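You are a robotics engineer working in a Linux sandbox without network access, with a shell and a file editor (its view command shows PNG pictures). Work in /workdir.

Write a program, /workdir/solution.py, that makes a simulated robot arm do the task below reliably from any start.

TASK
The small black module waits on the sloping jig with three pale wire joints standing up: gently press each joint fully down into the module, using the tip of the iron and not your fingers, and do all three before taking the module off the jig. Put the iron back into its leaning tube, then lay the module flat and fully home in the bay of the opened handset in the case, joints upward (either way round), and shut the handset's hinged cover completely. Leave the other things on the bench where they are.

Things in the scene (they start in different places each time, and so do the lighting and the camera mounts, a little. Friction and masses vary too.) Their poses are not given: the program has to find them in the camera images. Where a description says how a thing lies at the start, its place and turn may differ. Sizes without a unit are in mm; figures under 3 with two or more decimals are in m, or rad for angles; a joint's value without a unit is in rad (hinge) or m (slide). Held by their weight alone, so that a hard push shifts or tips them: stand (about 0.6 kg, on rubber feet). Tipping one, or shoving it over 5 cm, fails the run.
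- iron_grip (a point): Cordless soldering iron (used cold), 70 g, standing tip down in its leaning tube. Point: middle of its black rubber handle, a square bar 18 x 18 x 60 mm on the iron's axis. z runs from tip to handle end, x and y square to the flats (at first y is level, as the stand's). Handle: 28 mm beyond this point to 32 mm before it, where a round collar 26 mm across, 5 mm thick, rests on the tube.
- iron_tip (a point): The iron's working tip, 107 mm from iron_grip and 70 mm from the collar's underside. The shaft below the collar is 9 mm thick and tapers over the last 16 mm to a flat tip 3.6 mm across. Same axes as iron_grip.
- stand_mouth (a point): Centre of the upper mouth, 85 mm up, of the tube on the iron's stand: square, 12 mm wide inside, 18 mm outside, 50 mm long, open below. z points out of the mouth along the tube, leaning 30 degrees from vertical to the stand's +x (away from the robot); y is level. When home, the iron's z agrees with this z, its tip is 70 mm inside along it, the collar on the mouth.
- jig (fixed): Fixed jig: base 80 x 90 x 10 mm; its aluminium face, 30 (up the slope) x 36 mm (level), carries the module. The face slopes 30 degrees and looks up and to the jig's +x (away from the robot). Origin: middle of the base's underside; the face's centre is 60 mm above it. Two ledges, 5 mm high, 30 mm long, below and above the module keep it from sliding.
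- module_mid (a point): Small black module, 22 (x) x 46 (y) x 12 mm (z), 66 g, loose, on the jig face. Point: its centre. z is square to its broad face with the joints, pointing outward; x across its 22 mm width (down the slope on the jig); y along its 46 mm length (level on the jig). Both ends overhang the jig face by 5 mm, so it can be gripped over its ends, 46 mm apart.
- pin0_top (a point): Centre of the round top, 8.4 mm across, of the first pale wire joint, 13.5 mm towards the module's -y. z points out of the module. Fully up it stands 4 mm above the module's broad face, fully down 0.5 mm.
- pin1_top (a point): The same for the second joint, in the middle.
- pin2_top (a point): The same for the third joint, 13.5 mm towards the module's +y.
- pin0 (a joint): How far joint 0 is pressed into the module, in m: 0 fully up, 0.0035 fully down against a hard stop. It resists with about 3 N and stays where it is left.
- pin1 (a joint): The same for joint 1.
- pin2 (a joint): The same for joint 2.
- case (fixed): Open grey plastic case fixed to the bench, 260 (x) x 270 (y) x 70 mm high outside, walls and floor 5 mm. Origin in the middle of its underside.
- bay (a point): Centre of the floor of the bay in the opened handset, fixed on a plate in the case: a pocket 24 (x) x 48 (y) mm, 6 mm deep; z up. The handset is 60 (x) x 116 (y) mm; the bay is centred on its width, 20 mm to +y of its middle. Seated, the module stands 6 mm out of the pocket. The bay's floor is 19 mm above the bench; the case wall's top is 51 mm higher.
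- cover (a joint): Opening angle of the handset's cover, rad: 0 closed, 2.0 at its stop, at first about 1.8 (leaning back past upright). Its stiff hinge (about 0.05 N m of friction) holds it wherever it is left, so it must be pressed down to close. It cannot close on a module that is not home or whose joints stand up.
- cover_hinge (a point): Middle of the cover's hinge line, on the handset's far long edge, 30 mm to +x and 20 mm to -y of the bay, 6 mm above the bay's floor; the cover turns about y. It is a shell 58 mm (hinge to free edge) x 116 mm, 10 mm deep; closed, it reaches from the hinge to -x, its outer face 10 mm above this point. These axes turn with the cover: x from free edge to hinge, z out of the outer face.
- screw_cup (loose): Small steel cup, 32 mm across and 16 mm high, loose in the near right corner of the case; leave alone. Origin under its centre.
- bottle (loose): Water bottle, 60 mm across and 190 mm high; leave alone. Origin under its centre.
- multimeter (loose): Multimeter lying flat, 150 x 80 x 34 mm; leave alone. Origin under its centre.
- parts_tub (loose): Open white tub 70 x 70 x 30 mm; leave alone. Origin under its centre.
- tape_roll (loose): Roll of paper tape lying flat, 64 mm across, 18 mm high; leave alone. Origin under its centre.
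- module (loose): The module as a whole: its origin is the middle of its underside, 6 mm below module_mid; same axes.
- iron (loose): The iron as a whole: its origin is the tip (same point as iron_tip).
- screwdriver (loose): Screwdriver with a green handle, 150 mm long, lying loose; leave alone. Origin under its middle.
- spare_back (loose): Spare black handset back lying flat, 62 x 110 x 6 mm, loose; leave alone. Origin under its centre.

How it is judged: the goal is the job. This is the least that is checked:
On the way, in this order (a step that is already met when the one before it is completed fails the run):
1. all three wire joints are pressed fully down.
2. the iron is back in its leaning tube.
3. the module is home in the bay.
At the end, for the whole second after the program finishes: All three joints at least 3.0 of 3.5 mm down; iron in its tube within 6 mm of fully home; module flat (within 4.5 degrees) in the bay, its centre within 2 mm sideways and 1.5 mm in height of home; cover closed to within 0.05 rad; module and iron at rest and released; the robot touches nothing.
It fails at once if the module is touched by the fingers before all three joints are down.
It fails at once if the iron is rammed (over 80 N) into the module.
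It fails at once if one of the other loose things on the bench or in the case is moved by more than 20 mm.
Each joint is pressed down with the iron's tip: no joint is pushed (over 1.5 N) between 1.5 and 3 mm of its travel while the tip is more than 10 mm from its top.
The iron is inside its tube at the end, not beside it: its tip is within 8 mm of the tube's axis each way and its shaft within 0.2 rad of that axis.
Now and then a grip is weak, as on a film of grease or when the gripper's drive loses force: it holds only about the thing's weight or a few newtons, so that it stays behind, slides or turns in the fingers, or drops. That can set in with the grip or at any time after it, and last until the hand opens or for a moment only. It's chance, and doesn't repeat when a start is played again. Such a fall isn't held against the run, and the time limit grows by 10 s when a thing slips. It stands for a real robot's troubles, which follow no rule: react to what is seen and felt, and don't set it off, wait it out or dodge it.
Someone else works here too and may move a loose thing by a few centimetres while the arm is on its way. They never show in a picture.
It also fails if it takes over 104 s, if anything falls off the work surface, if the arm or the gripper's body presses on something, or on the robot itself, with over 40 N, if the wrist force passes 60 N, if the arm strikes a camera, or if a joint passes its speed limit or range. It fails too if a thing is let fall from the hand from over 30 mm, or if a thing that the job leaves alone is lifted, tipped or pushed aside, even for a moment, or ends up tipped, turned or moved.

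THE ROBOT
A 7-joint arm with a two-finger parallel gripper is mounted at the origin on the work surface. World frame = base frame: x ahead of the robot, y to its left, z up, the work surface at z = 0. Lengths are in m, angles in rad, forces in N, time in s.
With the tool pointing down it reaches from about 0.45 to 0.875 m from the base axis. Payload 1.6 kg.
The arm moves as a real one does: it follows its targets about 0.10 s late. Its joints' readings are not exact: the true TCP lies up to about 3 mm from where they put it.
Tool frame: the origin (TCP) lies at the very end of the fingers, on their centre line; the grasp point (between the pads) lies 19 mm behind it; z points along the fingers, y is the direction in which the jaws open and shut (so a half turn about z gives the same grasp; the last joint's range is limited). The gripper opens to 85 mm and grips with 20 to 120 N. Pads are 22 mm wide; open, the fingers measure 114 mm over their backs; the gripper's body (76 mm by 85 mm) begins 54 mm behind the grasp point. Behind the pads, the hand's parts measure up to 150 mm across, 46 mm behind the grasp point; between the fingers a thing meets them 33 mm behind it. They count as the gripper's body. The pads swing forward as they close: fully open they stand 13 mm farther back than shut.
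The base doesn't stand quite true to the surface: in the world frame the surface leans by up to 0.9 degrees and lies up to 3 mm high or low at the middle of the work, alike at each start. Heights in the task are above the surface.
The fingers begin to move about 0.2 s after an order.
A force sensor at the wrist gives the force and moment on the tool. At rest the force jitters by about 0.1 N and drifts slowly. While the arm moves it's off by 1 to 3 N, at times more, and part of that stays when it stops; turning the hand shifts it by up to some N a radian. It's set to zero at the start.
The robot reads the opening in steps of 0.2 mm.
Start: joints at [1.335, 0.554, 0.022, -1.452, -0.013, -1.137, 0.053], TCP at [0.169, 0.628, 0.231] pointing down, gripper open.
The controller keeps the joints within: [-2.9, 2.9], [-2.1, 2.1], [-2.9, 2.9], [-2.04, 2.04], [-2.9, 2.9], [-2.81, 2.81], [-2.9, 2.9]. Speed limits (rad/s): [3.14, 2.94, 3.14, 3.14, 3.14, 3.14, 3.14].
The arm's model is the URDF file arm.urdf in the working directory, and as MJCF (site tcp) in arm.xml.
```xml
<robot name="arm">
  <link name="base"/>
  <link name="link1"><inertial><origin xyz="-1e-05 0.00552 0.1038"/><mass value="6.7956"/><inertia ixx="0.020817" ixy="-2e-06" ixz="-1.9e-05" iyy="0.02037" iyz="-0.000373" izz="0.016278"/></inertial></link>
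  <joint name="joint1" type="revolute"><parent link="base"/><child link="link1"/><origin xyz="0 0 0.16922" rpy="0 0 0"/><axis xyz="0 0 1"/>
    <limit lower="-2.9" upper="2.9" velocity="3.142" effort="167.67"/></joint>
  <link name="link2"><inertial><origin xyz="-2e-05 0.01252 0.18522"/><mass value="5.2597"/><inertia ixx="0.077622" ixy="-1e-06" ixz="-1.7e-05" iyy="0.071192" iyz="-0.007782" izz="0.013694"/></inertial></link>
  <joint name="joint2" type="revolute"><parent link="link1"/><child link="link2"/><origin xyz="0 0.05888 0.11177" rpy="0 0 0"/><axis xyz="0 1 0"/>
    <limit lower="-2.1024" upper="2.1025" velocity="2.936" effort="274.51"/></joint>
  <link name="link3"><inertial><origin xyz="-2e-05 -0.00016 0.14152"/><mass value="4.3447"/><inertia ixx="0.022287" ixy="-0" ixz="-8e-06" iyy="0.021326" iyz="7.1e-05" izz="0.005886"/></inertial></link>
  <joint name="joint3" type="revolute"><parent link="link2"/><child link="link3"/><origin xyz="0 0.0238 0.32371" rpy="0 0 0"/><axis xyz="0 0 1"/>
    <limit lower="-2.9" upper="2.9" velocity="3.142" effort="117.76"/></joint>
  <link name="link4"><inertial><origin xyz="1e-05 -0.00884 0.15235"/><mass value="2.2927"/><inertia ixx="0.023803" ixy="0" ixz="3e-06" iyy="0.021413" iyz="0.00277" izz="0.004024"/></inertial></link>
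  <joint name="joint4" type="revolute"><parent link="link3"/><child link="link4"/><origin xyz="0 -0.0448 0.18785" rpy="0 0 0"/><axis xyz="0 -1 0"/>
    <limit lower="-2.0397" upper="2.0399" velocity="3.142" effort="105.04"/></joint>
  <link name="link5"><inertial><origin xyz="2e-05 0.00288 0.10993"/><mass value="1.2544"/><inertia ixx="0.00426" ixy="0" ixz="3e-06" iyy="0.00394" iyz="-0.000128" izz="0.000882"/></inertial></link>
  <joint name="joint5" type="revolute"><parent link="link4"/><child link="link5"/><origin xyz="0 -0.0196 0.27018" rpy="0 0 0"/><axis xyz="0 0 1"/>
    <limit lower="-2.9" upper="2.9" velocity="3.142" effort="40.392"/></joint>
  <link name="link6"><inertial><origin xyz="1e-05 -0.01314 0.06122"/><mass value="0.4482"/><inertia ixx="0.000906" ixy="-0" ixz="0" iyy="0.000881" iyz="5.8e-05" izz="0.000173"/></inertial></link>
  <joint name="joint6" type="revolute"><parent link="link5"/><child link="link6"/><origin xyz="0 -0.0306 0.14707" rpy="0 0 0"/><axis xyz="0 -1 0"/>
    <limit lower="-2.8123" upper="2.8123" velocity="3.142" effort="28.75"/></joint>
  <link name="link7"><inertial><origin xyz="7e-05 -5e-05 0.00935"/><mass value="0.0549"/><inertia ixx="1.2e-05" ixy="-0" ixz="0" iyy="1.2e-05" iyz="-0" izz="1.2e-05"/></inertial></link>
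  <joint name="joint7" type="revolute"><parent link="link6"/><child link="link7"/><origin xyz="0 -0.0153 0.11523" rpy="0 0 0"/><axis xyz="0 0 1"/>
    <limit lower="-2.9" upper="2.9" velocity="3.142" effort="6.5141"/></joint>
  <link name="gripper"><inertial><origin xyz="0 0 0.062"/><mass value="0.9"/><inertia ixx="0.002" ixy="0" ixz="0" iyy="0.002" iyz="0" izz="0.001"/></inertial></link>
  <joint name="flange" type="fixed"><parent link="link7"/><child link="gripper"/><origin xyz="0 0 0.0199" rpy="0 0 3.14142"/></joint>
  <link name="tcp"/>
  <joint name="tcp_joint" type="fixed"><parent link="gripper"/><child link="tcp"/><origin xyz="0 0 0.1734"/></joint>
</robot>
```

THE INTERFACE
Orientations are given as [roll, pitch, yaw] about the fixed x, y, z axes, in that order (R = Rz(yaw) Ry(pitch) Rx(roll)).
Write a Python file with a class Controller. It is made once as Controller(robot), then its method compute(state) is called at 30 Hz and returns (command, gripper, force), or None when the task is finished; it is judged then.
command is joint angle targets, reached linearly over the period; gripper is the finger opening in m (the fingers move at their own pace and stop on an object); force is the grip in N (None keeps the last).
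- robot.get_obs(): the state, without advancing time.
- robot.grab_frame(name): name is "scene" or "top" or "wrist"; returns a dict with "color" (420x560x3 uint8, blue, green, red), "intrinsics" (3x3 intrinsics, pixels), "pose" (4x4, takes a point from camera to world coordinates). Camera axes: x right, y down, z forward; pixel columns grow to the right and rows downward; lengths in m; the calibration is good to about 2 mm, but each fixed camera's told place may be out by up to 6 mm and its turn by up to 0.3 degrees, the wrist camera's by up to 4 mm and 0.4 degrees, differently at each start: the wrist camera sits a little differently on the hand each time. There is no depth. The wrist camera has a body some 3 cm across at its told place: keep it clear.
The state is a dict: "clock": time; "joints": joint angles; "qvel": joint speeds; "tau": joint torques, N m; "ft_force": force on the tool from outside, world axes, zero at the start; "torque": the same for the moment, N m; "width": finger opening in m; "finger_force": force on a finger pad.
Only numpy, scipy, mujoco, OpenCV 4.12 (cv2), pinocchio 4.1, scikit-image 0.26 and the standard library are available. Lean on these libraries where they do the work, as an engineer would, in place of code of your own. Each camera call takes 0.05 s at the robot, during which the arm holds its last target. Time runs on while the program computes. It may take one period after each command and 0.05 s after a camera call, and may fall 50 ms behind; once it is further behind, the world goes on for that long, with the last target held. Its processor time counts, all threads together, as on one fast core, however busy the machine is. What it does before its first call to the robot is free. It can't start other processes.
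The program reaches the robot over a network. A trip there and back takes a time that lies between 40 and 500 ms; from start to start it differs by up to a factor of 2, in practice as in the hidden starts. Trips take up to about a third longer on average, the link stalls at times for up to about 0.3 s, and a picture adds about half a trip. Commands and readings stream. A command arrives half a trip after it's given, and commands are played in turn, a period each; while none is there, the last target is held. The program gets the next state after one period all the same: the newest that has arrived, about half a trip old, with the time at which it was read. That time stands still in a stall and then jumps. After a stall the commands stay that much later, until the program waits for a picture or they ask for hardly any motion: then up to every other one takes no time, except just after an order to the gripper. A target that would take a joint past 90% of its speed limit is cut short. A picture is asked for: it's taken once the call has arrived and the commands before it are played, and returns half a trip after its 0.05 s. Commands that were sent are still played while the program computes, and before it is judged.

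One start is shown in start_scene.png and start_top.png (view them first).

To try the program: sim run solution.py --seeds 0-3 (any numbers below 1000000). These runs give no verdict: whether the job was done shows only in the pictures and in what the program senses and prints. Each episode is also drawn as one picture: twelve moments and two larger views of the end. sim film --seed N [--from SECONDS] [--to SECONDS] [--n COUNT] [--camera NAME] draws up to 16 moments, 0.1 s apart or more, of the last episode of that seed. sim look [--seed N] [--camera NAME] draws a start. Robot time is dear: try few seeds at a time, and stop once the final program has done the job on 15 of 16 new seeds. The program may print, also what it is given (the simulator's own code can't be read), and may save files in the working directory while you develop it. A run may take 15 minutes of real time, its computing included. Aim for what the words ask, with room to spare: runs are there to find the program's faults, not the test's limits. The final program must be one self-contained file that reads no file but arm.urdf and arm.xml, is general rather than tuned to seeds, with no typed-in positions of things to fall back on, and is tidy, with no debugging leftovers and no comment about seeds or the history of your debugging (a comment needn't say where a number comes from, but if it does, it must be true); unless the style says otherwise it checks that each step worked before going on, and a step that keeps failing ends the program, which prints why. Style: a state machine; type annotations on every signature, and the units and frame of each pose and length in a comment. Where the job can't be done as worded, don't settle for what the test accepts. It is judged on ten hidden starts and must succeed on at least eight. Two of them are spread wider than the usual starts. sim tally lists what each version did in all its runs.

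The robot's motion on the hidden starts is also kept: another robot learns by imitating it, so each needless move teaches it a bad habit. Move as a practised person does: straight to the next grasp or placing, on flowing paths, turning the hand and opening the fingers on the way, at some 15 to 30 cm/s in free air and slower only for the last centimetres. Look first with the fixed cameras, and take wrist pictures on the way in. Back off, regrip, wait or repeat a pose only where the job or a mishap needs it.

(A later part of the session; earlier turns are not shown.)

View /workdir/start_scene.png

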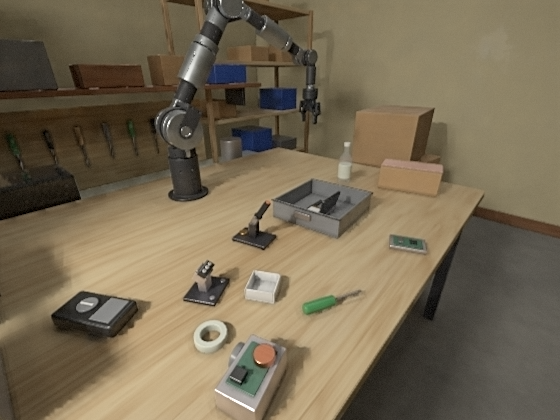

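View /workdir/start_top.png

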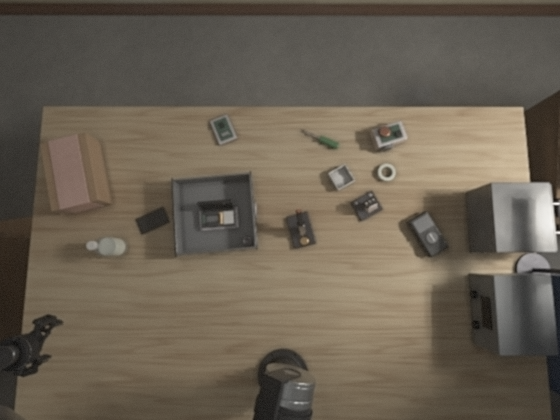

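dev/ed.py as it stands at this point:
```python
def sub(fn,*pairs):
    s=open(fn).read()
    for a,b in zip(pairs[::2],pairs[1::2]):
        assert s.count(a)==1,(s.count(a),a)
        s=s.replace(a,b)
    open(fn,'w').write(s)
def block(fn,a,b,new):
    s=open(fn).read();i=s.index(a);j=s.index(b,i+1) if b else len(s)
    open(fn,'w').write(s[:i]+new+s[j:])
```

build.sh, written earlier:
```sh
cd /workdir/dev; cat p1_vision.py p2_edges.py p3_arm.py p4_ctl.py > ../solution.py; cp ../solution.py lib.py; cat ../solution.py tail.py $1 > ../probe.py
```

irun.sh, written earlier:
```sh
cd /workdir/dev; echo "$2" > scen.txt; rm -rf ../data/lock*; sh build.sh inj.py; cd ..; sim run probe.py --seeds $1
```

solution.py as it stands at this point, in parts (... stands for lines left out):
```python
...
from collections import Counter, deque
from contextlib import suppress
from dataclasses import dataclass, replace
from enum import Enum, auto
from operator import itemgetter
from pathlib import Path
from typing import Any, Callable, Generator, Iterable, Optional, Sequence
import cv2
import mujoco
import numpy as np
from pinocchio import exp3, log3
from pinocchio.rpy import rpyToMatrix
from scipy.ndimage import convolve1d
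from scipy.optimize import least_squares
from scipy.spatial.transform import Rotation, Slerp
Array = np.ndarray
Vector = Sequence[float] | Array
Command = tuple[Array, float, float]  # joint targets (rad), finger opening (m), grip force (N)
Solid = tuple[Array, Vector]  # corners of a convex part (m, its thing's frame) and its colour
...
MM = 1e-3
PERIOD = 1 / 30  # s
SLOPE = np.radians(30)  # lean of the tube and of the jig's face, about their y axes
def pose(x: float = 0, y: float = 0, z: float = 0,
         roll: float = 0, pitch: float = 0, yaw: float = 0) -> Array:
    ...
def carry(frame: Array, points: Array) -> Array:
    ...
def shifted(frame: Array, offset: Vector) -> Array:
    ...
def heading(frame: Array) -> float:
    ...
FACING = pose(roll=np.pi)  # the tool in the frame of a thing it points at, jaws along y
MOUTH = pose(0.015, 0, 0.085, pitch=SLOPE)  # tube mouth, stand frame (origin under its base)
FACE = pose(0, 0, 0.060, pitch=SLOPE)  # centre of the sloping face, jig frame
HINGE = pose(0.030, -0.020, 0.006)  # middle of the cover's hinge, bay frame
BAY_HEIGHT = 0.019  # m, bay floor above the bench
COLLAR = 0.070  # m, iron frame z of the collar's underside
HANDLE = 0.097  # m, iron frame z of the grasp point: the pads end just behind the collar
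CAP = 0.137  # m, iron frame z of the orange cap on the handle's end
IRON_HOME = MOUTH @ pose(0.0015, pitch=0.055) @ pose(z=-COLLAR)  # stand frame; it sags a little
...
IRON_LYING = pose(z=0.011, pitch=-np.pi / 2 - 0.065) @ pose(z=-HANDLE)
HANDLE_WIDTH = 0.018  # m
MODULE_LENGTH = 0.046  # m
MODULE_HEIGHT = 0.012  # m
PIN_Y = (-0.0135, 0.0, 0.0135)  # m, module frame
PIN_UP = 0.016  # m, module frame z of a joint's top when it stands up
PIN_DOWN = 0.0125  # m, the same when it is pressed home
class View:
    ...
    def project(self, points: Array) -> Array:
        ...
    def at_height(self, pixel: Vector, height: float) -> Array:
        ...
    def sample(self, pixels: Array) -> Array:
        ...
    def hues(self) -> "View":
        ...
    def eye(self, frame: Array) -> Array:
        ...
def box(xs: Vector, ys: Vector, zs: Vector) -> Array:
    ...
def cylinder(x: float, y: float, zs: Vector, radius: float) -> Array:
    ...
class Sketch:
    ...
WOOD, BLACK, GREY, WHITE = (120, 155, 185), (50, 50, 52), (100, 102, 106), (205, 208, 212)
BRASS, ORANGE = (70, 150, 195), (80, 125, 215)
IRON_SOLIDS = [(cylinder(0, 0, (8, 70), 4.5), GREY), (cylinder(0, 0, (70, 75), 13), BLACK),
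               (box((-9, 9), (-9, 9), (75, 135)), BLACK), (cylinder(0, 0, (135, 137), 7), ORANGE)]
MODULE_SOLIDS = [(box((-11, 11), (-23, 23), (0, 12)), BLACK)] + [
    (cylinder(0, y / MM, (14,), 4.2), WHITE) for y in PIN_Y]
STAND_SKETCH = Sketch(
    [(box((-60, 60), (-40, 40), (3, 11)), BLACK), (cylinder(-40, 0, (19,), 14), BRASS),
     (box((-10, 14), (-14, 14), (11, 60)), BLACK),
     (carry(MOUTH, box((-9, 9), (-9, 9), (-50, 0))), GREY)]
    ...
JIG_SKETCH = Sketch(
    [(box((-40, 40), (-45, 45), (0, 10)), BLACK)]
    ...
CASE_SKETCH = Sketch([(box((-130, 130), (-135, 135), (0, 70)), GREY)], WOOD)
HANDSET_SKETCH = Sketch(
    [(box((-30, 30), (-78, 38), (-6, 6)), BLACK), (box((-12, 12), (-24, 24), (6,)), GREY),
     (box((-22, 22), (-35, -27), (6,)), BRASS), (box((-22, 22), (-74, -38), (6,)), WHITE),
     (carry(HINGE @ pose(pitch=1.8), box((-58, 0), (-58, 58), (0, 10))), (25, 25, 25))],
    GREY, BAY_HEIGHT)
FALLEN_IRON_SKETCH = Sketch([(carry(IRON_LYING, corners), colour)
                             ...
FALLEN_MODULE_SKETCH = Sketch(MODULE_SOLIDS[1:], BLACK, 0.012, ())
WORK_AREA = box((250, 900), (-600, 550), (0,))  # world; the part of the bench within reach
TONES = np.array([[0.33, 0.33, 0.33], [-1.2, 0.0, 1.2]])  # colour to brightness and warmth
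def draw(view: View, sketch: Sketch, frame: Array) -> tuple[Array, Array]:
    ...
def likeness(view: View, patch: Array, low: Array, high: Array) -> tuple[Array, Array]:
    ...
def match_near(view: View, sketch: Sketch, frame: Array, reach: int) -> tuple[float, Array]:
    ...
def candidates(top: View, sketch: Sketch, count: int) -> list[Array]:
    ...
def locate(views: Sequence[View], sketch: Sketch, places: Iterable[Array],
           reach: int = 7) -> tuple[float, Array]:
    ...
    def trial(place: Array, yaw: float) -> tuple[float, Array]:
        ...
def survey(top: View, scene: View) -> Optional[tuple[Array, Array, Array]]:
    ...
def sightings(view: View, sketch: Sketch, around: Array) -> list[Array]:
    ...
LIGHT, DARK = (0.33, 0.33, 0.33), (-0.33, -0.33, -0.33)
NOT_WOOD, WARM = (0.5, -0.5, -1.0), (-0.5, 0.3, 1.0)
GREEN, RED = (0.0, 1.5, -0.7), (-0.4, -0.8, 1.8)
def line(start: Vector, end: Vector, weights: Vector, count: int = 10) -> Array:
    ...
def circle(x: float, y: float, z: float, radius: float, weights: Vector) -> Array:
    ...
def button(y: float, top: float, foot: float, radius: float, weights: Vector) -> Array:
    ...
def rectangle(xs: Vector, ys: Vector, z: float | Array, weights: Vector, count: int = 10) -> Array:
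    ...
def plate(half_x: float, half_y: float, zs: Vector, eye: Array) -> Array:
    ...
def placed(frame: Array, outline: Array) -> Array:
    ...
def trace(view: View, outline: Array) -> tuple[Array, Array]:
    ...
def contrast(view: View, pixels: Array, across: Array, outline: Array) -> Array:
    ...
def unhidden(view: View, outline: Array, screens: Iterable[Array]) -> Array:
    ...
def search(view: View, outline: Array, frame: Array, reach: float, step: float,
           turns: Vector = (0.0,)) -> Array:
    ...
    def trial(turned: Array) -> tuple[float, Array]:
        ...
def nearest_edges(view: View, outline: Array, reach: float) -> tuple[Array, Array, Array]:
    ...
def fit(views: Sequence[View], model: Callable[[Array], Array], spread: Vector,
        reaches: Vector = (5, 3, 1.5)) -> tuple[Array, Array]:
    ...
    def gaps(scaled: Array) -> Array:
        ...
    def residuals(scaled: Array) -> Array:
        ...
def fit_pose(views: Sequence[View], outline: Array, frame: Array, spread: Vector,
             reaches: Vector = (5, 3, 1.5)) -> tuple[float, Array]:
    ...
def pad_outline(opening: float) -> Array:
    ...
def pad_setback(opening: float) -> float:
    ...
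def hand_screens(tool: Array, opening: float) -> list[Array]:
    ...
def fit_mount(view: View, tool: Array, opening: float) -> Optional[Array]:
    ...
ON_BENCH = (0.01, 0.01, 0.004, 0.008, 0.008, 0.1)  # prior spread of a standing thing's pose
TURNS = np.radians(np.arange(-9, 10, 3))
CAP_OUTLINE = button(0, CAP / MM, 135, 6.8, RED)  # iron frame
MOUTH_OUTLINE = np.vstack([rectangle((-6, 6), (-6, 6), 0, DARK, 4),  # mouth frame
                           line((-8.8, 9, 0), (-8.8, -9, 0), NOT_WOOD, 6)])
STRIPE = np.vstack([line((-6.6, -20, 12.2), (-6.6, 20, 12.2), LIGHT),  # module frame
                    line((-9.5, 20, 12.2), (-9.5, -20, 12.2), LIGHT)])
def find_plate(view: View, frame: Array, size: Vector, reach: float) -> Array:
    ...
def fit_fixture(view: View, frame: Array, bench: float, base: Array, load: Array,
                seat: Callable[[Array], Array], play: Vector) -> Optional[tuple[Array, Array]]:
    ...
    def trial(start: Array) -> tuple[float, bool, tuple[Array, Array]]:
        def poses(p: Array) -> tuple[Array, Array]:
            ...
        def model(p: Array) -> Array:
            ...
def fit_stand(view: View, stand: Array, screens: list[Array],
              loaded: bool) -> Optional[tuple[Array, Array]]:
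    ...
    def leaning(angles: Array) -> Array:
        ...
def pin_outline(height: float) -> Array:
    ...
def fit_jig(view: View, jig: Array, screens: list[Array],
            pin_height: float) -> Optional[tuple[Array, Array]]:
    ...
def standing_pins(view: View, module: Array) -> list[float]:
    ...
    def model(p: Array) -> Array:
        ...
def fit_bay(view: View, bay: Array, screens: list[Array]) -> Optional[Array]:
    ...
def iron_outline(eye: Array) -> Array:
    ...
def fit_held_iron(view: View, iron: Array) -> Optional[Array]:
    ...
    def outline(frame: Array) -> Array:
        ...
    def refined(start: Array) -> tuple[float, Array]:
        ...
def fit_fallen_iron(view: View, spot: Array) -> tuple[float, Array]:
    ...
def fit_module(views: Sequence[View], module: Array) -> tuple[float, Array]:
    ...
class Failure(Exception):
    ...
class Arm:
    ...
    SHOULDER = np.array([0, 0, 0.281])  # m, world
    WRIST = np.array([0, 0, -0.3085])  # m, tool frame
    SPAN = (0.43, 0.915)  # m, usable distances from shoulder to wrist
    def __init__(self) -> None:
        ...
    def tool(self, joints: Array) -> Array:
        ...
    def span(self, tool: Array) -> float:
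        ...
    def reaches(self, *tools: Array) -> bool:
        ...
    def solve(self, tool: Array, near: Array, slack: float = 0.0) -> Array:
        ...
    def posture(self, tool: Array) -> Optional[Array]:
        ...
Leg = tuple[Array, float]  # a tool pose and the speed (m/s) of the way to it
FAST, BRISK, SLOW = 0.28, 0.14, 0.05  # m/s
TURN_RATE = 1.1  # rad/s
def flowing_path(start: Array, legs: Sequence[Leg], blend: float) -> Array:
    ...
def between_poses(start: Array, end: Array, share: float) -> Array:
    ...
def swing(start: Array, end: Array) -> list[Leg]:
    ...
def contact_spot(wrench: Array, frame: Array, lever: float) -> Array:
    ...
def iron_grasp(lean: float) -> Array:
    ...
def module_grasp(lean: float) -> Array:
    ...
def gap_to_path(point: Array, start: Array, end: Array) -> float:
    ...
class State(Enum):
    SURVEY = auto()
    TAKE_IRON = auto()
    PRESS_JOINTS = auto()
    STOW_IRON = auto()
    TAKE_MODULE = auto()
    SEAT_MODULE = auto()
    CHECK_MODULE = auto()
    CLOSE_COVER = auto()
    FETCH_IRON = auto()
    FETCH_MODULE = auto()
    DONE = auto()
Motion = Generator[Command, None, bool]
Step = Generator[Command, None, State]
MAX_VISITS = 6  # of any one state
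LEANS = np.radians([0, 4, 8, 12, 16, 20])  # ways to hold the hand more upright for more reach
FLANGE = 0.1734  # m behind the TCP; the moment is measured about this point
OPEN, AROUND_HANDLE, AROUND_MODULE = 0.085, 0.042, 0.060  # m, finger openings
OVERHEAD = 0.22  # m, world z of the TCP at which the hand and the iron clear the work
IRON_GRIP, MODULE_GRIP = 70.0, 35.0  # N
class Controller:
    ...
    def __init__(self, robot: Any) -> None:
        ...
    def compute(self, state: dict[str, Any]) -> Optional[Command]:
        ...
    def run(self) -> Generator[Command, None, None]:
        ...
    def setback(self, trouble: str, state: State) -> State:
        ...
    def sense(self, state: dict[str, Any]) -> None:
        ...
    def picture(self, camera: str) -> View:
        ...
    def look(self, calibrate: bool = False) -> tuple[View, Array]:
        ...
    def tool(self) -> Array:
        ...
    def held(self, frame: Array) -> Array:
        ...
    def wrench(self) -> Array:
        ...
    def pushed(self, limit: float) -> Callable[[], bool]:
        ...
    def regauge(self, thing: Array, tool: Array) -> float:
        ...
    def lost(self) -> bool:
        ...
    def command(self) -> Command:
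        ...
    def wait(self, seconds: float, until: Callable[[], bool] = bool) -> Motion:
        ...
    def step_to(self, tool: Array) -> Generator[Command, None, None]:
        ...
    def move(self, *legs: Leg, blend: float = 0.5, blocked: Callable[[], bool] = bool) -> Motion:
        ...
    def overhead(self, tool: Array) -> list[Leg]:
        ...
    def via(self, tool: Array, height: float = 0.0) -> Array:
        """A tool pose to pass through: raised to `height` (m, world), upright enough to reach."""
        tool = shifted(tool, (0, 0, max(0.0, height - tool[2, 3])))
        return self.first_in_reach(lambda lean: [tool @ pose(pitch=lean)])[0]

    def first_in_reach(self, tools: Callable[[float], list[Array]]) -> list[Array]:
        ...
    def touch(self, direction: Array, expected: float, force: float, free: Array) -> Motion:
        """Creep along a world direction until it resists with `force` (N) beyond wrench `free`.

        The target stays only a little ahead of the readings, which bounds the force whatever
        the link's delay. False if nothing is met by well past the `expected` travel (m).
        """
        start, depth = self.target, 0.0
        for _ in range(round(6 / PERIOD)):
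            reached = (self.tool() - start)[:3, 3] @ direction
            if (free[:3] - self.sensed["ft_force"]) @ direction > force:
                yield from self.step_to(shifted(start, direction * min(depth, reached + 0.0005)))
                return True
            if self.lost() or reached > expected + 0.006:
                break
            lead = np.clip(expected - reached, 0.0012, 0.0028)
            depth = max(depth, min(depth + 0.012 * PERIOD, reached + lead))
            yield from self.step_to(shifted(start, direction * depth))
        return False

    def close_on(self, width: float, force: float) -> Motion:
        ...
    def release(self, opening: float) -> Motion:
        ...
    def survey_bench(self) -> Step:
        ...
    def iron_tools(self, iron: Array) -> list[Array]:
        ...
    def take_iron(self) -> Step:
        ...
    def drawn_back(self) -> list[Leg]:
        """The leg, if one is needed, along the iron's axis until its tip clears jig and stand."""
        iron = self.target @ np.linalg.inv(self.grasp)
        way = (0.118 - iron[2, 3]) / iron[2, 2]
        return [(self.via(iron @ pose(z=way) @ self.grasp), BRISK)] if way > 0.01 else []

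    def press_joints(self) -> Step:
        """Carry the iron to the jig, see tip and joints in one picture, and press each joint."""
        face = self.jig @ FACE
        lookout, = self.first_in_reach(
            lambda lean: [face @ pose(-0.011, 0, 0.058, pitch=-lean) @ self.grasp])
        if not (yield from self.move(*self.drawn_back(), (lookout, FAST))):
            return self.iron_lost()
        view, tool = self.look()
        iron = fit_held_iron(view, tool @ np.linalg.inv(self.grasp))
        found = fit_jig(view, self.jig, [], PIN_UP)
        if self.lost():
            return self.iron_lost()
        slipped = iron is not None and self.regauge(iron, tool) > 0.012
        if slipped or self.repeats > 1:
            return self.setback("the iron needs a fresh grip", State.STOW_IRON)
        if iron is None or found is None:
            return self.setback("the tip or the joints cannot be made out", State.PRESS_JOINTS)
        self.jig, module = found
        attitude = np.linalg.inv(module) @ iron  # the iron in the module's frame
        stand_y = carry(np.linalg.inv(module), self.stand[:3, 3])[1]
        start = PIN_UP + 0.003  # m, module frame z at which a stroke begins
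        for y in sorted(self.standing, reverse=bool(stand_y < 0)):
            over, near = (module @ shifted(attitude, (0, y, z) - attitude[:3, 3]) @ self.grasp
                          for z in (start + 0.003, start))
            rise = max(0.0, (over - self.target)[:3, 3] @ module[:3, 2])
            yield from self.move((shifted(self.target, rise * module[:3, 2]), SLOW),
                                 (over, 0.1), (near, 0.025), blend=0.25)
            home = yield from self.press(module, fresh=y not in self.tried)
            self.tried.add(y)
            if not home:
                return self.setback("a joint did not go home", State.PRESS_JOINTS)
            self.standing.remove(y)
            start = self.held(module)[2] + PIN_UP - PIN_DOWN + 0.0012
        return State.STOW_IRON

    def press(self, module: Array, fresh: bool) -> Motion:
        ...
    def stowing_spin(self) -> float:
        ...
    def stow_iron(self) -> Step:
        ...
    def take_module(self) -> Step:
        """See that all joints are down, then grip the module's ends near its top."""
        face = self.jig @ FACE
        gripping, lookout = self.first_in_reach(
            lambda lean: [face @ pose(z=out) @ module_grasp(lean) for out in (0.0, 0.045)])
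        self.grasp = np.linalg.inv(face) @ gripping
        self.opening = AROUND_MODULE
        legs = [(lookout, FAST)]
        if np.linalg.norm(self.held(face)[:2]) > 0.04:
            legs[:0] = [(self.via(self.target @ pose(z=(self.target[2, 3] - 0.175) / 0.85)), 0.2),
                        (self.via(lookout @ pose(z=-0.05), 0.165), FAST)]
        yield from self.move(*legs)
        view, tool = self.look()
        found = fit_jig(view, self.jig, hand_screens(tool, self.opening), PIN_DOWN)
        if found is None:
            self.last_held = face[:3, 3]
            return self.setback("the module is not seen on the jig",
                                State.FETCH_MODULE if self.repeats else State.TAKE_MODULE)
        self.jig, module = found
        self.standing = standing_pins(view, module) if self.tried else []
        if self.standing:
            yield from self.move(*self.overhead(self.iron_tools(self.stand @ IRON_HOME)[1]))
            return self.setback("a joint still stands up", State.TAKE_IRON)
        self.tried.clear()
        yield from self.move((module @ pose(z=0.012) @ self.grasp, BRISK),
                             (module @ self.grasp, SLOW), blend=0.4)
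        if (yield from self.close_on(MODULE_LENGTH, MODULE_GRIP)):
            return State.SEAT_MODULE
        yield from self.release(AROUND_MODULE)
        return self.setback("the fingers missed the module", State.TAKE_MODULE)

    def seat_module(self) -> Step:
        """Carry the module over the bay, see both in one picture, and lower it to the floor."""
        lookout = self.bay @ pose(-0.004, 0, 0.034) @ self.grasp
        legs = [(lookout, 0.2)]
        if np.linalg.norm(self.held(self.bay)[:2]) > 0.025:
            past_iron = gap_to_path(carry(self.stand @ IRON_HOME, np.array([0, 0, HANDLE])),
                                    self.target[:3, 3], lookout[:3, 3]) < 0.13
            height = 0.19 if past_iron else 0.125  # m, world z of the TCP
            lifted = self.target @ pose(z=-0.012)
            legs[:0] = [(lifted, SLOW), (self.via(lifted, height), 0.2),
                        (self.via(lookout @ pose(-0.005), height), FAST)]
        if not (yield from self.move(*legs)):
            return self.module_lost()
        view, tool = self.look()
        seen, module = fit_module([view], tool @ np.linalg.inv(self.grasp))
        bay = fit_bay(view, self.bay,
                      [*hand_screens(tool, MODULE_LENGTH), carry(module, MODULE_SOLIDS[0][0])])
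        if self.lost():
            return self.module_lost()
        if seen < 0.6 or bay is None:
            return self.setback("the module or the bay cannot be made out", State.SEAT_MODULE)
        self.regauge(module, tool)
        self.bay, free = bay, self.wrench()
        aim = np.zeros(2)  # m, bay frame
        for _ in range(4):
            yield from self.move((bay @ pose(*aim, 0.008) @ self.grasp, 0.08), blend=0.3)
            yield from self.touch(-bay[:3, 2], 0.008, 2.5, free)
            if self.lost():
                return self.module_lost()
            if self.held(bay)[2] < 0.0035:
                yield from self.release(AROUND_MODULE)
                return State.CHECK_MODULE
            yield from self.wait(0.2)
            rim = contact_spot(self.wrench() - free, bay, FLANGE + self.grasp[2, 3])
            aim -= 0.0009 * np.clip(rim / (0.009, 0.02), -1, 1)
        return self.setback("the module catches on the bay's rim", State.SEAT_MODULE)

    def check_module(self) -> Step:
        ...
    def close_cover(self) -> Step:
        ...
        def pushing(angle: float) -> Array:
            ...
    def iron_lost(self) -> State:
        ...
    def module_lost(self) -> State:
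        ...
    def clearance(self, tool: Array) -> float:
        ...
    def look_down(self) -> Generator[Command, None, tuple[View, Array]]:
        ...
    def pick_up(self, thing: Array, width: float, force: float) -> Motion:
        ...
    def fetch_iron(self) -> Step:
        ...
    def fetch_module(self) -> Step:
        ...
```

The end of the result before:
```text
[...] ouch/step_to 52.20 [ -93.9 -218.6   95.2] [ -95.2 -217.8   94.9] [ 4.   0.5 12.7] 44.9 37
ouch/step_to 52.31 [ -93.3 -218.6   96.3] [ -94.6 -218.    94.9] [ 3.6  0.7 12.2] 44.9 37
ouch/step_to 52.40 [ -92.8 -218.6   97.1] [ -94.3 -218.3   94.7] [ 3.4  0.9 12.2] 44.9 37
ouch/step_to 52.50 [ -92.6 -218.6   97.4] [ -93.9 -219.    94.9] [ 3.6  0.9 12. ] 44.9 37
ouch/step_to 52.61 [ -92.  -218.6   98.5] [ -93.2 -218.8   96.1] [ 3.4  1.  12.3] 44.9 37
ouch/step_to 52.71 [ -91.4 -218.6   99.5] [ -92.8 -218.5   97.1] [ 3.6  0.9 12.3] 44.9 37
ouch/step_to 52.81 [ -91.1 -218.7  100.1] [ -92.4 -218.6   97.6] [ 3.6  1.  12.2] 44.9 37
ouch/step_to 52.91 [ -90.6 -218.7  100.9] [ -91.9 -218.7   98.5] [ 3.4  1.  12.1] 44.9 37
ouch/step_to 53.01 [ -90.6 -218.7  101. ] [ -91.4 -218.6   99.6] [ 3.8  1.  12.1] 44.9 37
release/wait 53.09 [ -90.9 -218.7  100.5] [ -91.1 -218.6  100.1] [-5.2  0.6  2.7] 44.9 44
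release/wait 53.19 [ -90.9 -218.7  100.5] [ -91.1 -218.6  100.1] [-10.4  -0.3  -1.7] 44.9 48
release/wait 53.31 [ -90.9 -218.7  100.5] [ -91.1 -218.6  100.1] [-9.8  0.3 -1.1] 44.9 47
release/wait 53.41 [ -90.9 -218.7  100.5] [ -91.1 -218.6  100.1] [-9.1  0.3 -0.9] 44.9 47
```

```bash
cd /workdir/dev && export OMP_NUM_THREADS=1 OPENBLAS_NUM_THREADS=1; grep -c afloat p2_edges.py ../solution.py; ls ../data | grep -c run_; cat > e2.py <<'E'
from ed import *
sub('p4_ctl.py',
'np.clip(expected - reached, 0.0012, 0.0028)','np.clip(expected - reached, 0.0011, 0.0022)',
'way = (0.118 - iron[2, 3])','way = (0.13 - iron[2, 3])',
'pose(-0.011, 0, 0.058, pitch=-lean)','pose(-0.011, 0, 0.064, pitch=-lean)',
'''        gripping, lookout = self.first_in_reach(
            lambda lean: [face @ pose(z=out) @ module_grasp(lean) for out in (0.0, 0.045)])
        self.grasp = np.linalg.inv(face) @ gripping
''','''        gripping, _ = self.first_in_reach(
            lambda lean: [face @ pose(z=out) @ module_grasp(lean) for out in (0.0, 0.012)])
        self.grasp = np.linalg.inv(face) @ gripping
        lookout = self.via(face @ pose(z=0.045) @ self.grasp)
''',
'''        """A tool pose to pass through: raised to `height` (m, world), upright enough to reach."""
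        tool = shifted(tool, (0, 0, max(0.0, height - tool[2, 3])))
        return self.first_in_reach(lambda lean: [tool @ pose(pitch=lean)])[0]
''','''        """A tool pose to pass through: raised to `height` (m, world), leant to be in reach."""
        tool = shifted(tool, (0, 0, max(0.0, height - tool[2, 3])))
        way = -1 if self.arm.span(tool) < Arm.SPAN[0] else 1
        return self.first_in_reach(lambda lean: [tool @ pose(pitch=way * lean)])[0]
''',
'''        self.bay, free = bay, self.wrench()
        aim = np.zeros(2)  # m, bay frame
        for _ in range(4):
            yield from self.move((bay @ pose(*aim, 0.008) @ self.grasp, 0.08), blend=0.3)
            yield from self.touch(-bay[:3, 2], 0.008, 2.5, free)
            if self.lost():
                return self.module_lost()
            if self.held(bay)[2] < 0.0035:
                yield from self.release(AROUND_MODULE)
                return State.CHECK_MODULE
            yield from self.wait(0.2)
            rim = contact_spot(self.wrench() - free, bay, FLANGE + self.grasp[2, 3])
            aim -= 0.0009 * np.clip(rim / (0.009, 0.02), -1, 1)
        return self.setback("the module catches on the bay's rim", State.SEAT_MODULE)
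''','''        self.bay = bay
        if (yield from self.lower_into_bay()):
            yield from self.release(AROUND_MODULE)
            return State.CHECK_MODULE
        if self.lost():
            return self.module_lost()
        return self.setback("the module catches on the bay's rim", State.SEAT_MODULE)

    def lower_into_bay(self) -> Motion:
        """Lower the module, edging away from any rim it meets; True once it is on the floor."""
        free, away = self.wrench(), np.zeros(2)  # `away` leads off the rim: m, bay frame
        for share in ((0, 0), (1, 0), (0, 1), (1, 1)):
            over = self.bay @ pose(*away * share, 0.0085) @ self.grasp
            yield from self.move((over, 0.08), blend=0.3)
            yield from self.touch(-self.bay[:3, 2], 0.0085, 2.5, free)
            if self.lost() or self.held(self.bay)[2] < 0.0035:
                return not self.lost()
            yield from self.wait(0.2)
            pressed = self.wrench()
            yield from self.move((shifted(self.target, (0, 0, 0.003)), SLOW), blend=0.2)
            yield from self.wait(1.0, lambda: self.tool()[2, 3] > self.target[2, 3] - 0.0007)
            free = self.wrench()
            if not away.any():
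                rim = contact_spot(pressed - free, self.bay, FLANGE + self.grasp[2, 3])
                away = -0.0014 * np.sign(rim)
        return False
''')
E
python e2.py && sh build.sh && python dry.py && sh irun.sh 19-22 "[dict(bay=[(.0018,0)]),dict(bay=[(0,-.002)]),dict(Ltake_module=12),dict(bay=[(-.002,.002)])]" 2>&1 | tail -150; sh build.sh
```

```text
p2_edges.py:2
../solution.py:2
22
[1.07825396 1.39567836 1.68261902] [ 6.024379    8.35339159 10.50385108] 0.0011000000000000003
seed 19: ran (37.42 s, 1.59 s of it while the program computed)
  peaks (forces smoothed over 0.04 s; joint_speed as a share of its limit): {'wrist_N': 14.68, 'joint_speed': 0.19}
  printed:
    PLAN {'bay': [(0.0018, 0)]}
        fit_stand [-7.  -6.6  7.8 -0.5  0.9  0.6] [ 0.2  0.3  0.   0.3 -0.3 -0. ] z 7.8
        fit_held_iron [-2.3  0.2 -3.6  0.  -0.1  0. ]  z 119.8
        fit_jig [-5.3 -7.7  2.9  0.   0.1  3.2] [ 0.5 -1.3 -0.   0.   0.  -0. ] z 2.9
        press True [ 0.19 13.72 13.1 ] t 11.6
        press True [ 0.13 -0.2  13.17] t 13.1
        press True [  0.17 -13.64  13.26] t 14.6
        fit_held_iron [ 0.   0.   0.1  0.  -0.   0. ]  z 128.9
        fit_stand [-3.4  0.3 -2.3  0.2 -0.9  0.5] [-1.5  0.  69.9  0.  -3.2 -0. ] z 5.6
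        touch True [ -0.07  -0.14 -69.73] t 19.7
        fit_jig [ 0.4 -0.5  0.1 -0.3 -0.3  0.2] [ 0.6 -1.4  0.   0.   0.  -0.2] z 2.9
        fit_module [-0.5  0.4 -0.6  0.  -0.1  0.2] seen 0.98 z 53.1
        fit_bay [-3.4 -9.4 -0.3 -0.2  0.5 -1. ]  z 18.7
        touch True [ 0.15 -0.07  4.12] t 27.9
        touch True [-1.63 -0.13 -0.39] t 30.5
        fit_bay [-2.2 -0.2 -0.1 -0.3  0.2  0.1]  z 18.5
        fit_module [ 0.8 -0.6 -0.3  0.  -0.  -0.4] seen 1.00 z 18.2
        touch True [-34.51  -0.05  10.72] t 34.9
    Job done after 35.6 s.
        saved 24
seed 20: ran (45.55 s, 1.03 s of it while the program computed)
  peaks (forces smoothed over 0.04 s; joint_speed as a share of its limit): {'wrist_N': 16.66, 'joint_speed': 0.37}
  printed:
    PLAN {'bay': [(0, -0.002)]}
        fit_stand [-4.3  5.6  6.  -0.4  0.9 -1.9] [ 0.1  0.1  0.   0.2 -0.1 -0. ] z 6.0
        fit_held_iron [-0.8  0.4 -0.8  0.1  0.2  0. ]  z 121.9
        fit_jig [-7.   2.9  3.6  0.1 -0.   0.5] [ 0.8  1.2  0.  -0.   0.  -0.4] z 3.6
        press True [ 0.2  13.36 12.86] t 12.3
        press True [ 0.22 -0.29 12.92] t 14.1
        press True [  0.19 -13.9   13.1 ] t 15.9
        fit_held_iron [-0.  -0.   0.2  0.   0.1  0. ]  z 125.0
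        fit_stand [-0.8  0.2  0.1  0.3 -0.6  0. ] [-1.5 -0.  69.9  0.  -3.2 -0. ] z 6.1
        touch True [  0.06  -0.12 -70.4 ] t 21.2
        fit_jig [ 0.7 -0.2 -0.2 -0.2  0.3 -0. ] [ 0.6  1.   0.  -0.   0.  -0.1] z 3.4
        WEAK True 25.95 3.6045537516474724 0.0459
    26.6 s: the module has left the fingers; next TAKE_MODULE
        WEAK False 26.55 0.0 0.014450000000000001
        fit_jig [ 0.  -0.   0.  -0.1  0.1  0.1] [ 0.5  1.8  0.  -0.   0.  -0.2] z 3.5
        fit_module [ 0.4  0.2 -0.1  0.  -0.1 -0.2] seen 1.00 z 53.6
        fit_bay [-3.5  2.7 -1.1  0.2  0.2  1.2]  z 17.9
        touch True [0.19 0.1  5.07] t 33.6
        touch True [1.82 0.27 5.05] t 35.9
        touch True [0.07 1.35 0.76] t 38.4
        fit_bay [-0.7  1.9  0.1  0.1  0.3  0.2]  z 18.1
        fit_module [-0.  -0.6 -0.4  0.  -0.  -0.2] seen 1.00 z 17.7
        touch True [-34.48  -0.12  11.31] t 42.9
    Job done after 43.7 s.
        saved 25
seed 21: ran (38.82 s, 1.25 s of it while the program computed)
  peaks (forces smoothed over 0.04 s; joint_speed as a share of its limit): {'wrist_N': 16.67, 'joint_speed': 0.42}
  printed:
    PLAN {'bay': [(-0.002, 0.002)]}
        fit_stand [-1.7 -4.9  8.8 -0.7  0.9  0.4] [ 0.2  0.4  0.   0.6 -0.3  0. ] z 8.8
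        fit_held_iron [-3.6  0.1 -4.9 -0.2  0.4 -0. ]  z 120.0
        fit_jig [-4.5 -5.2  5.9  0.2 -0.1  1.2] [ 0.8  1.4  0.  -0.   0.  -0.2] z 5.9
        press True [  0.31 -13.42  13.99] t 11.3
        press True [ 0.29  0.24 13.85] t 12.8
        press True [ 0.45 14.14 13.71] t 14.5
        fit_held_iron [-0.4  0.1 -1.6 -0.1 -0.2 -0. ]  z 126.0
        fit_stand [-5.5  0.1 -2.3  0.4 -0.7  0.4] [-1.5  0.  69.9  0.  -3.2 -0. ] z 6.6
        touch True [  0.    -0.17 -71.43] t 20.0
        fit_jig [ 0.8  0.1  0.1 -0.4  0.   0.1] [ 0.6  1.2  0.   0.   0.  -0.1] z 6.0
        fit_module [ 0.2  0.9 -0.2  0.  -0.1 -0.4] seen 1.00 z 53.9
        fit_bay [-5.1 -6.1  4.8 -0.   0.4 -0.1]  z 23.8
        touch True [-0.1  -0.12  4.02] t 28.1
        touch True [ 1.36 -0.13 -1.45] t 30.8
        fit_bay [ 1.7 -2.6 -0.   0.1  0.3 -0. ]  z 23.8
        fit_module [ 0.2  1.2 -0.2  0.  -0.   0.1] seen 1.00 z 23.6
        touch True [-34.32  -0.19   6.9 ] t 36.2
    Job done after 37.0 s.
        saved 22
seed 22: ran (38.43 s, 1.43 s of it while the program computed)
  peaks (forces smoothed over 0.04 s; joint_speed as a share of its limit): {'wrist_N': 17.6, 'joint_speed': 0.44}
  printed:
    PLAN {'Ltake_module': 12}
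        fit_stand [ 0.2  1.   4.8 -0.5  0.5 -0.3] [ 0.1  0.   0.   0.  -0.2 -0. ] z 4.8
        fit_held_iron [-0.9 -0.1  0.  -0.2  0.1 -0. ]  z 120.7
        fit_jig [-0.   4.2  4.1  0.1  0.3  0.5] [ 0.6 -0.6  0.   0.   0.  -0.1] z 4.1
        press True [  0.09 -13.52  12.26] t 12.4
        press True [ 0.16  0.28 12.19] t 14.0
        press True [ 0.24 14.06 12.04] t 15.6
        fit_held_iron [ 0.1  0.   0.   0.  -0.1 -0. ]  z 126.1
        fit_stand [ 0.2 -0.   0.6  0.  -0.4  0.1] [-1.5  0.  69.9 -0.  -3.2 -0. ] z 5.3
        touch True [ -0.03  -0.1  -70.85] t 21.4
        fit_jig [ 0.5 -0.2 -0.6 -0.1 -0.2  0.1] [ 0.5 -0.5  0.  -0.  -0.  -0.1] z 3.5
        fit_module [ 0.3  0.2  0.5  0.  -0.  -0.1] seen 1.00 z 54.4
        fit_bay [-1.8 -0.3 -0.9  0.   0.1  1.3]  z 18.1
        touch True [ 0.26 -0.39  2.11] t 31.0
        fit_bay [-0.4  0.1  0.3  0.   0.3 -0. ]  z 18.4
        fit_module [ 0.2 -0.4  0.2  0.   0.  -0.2] seen 1.00 z 18.6
        touch True [-34.43  -0.03  11.  ] t 35.6
    Job done after 36.4 s.
        saved 23
seed 19 drawn, picture: /workdir/pics/film_44_19.png
seed 20 drawn, picture: /workdir/pics/film_44_20.png
seed 21 drawn, picture: /workdir/pics/film_44_21.png
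seed 22 drawn, picture: /workdir/pics/film_44_22.png
4 run
```

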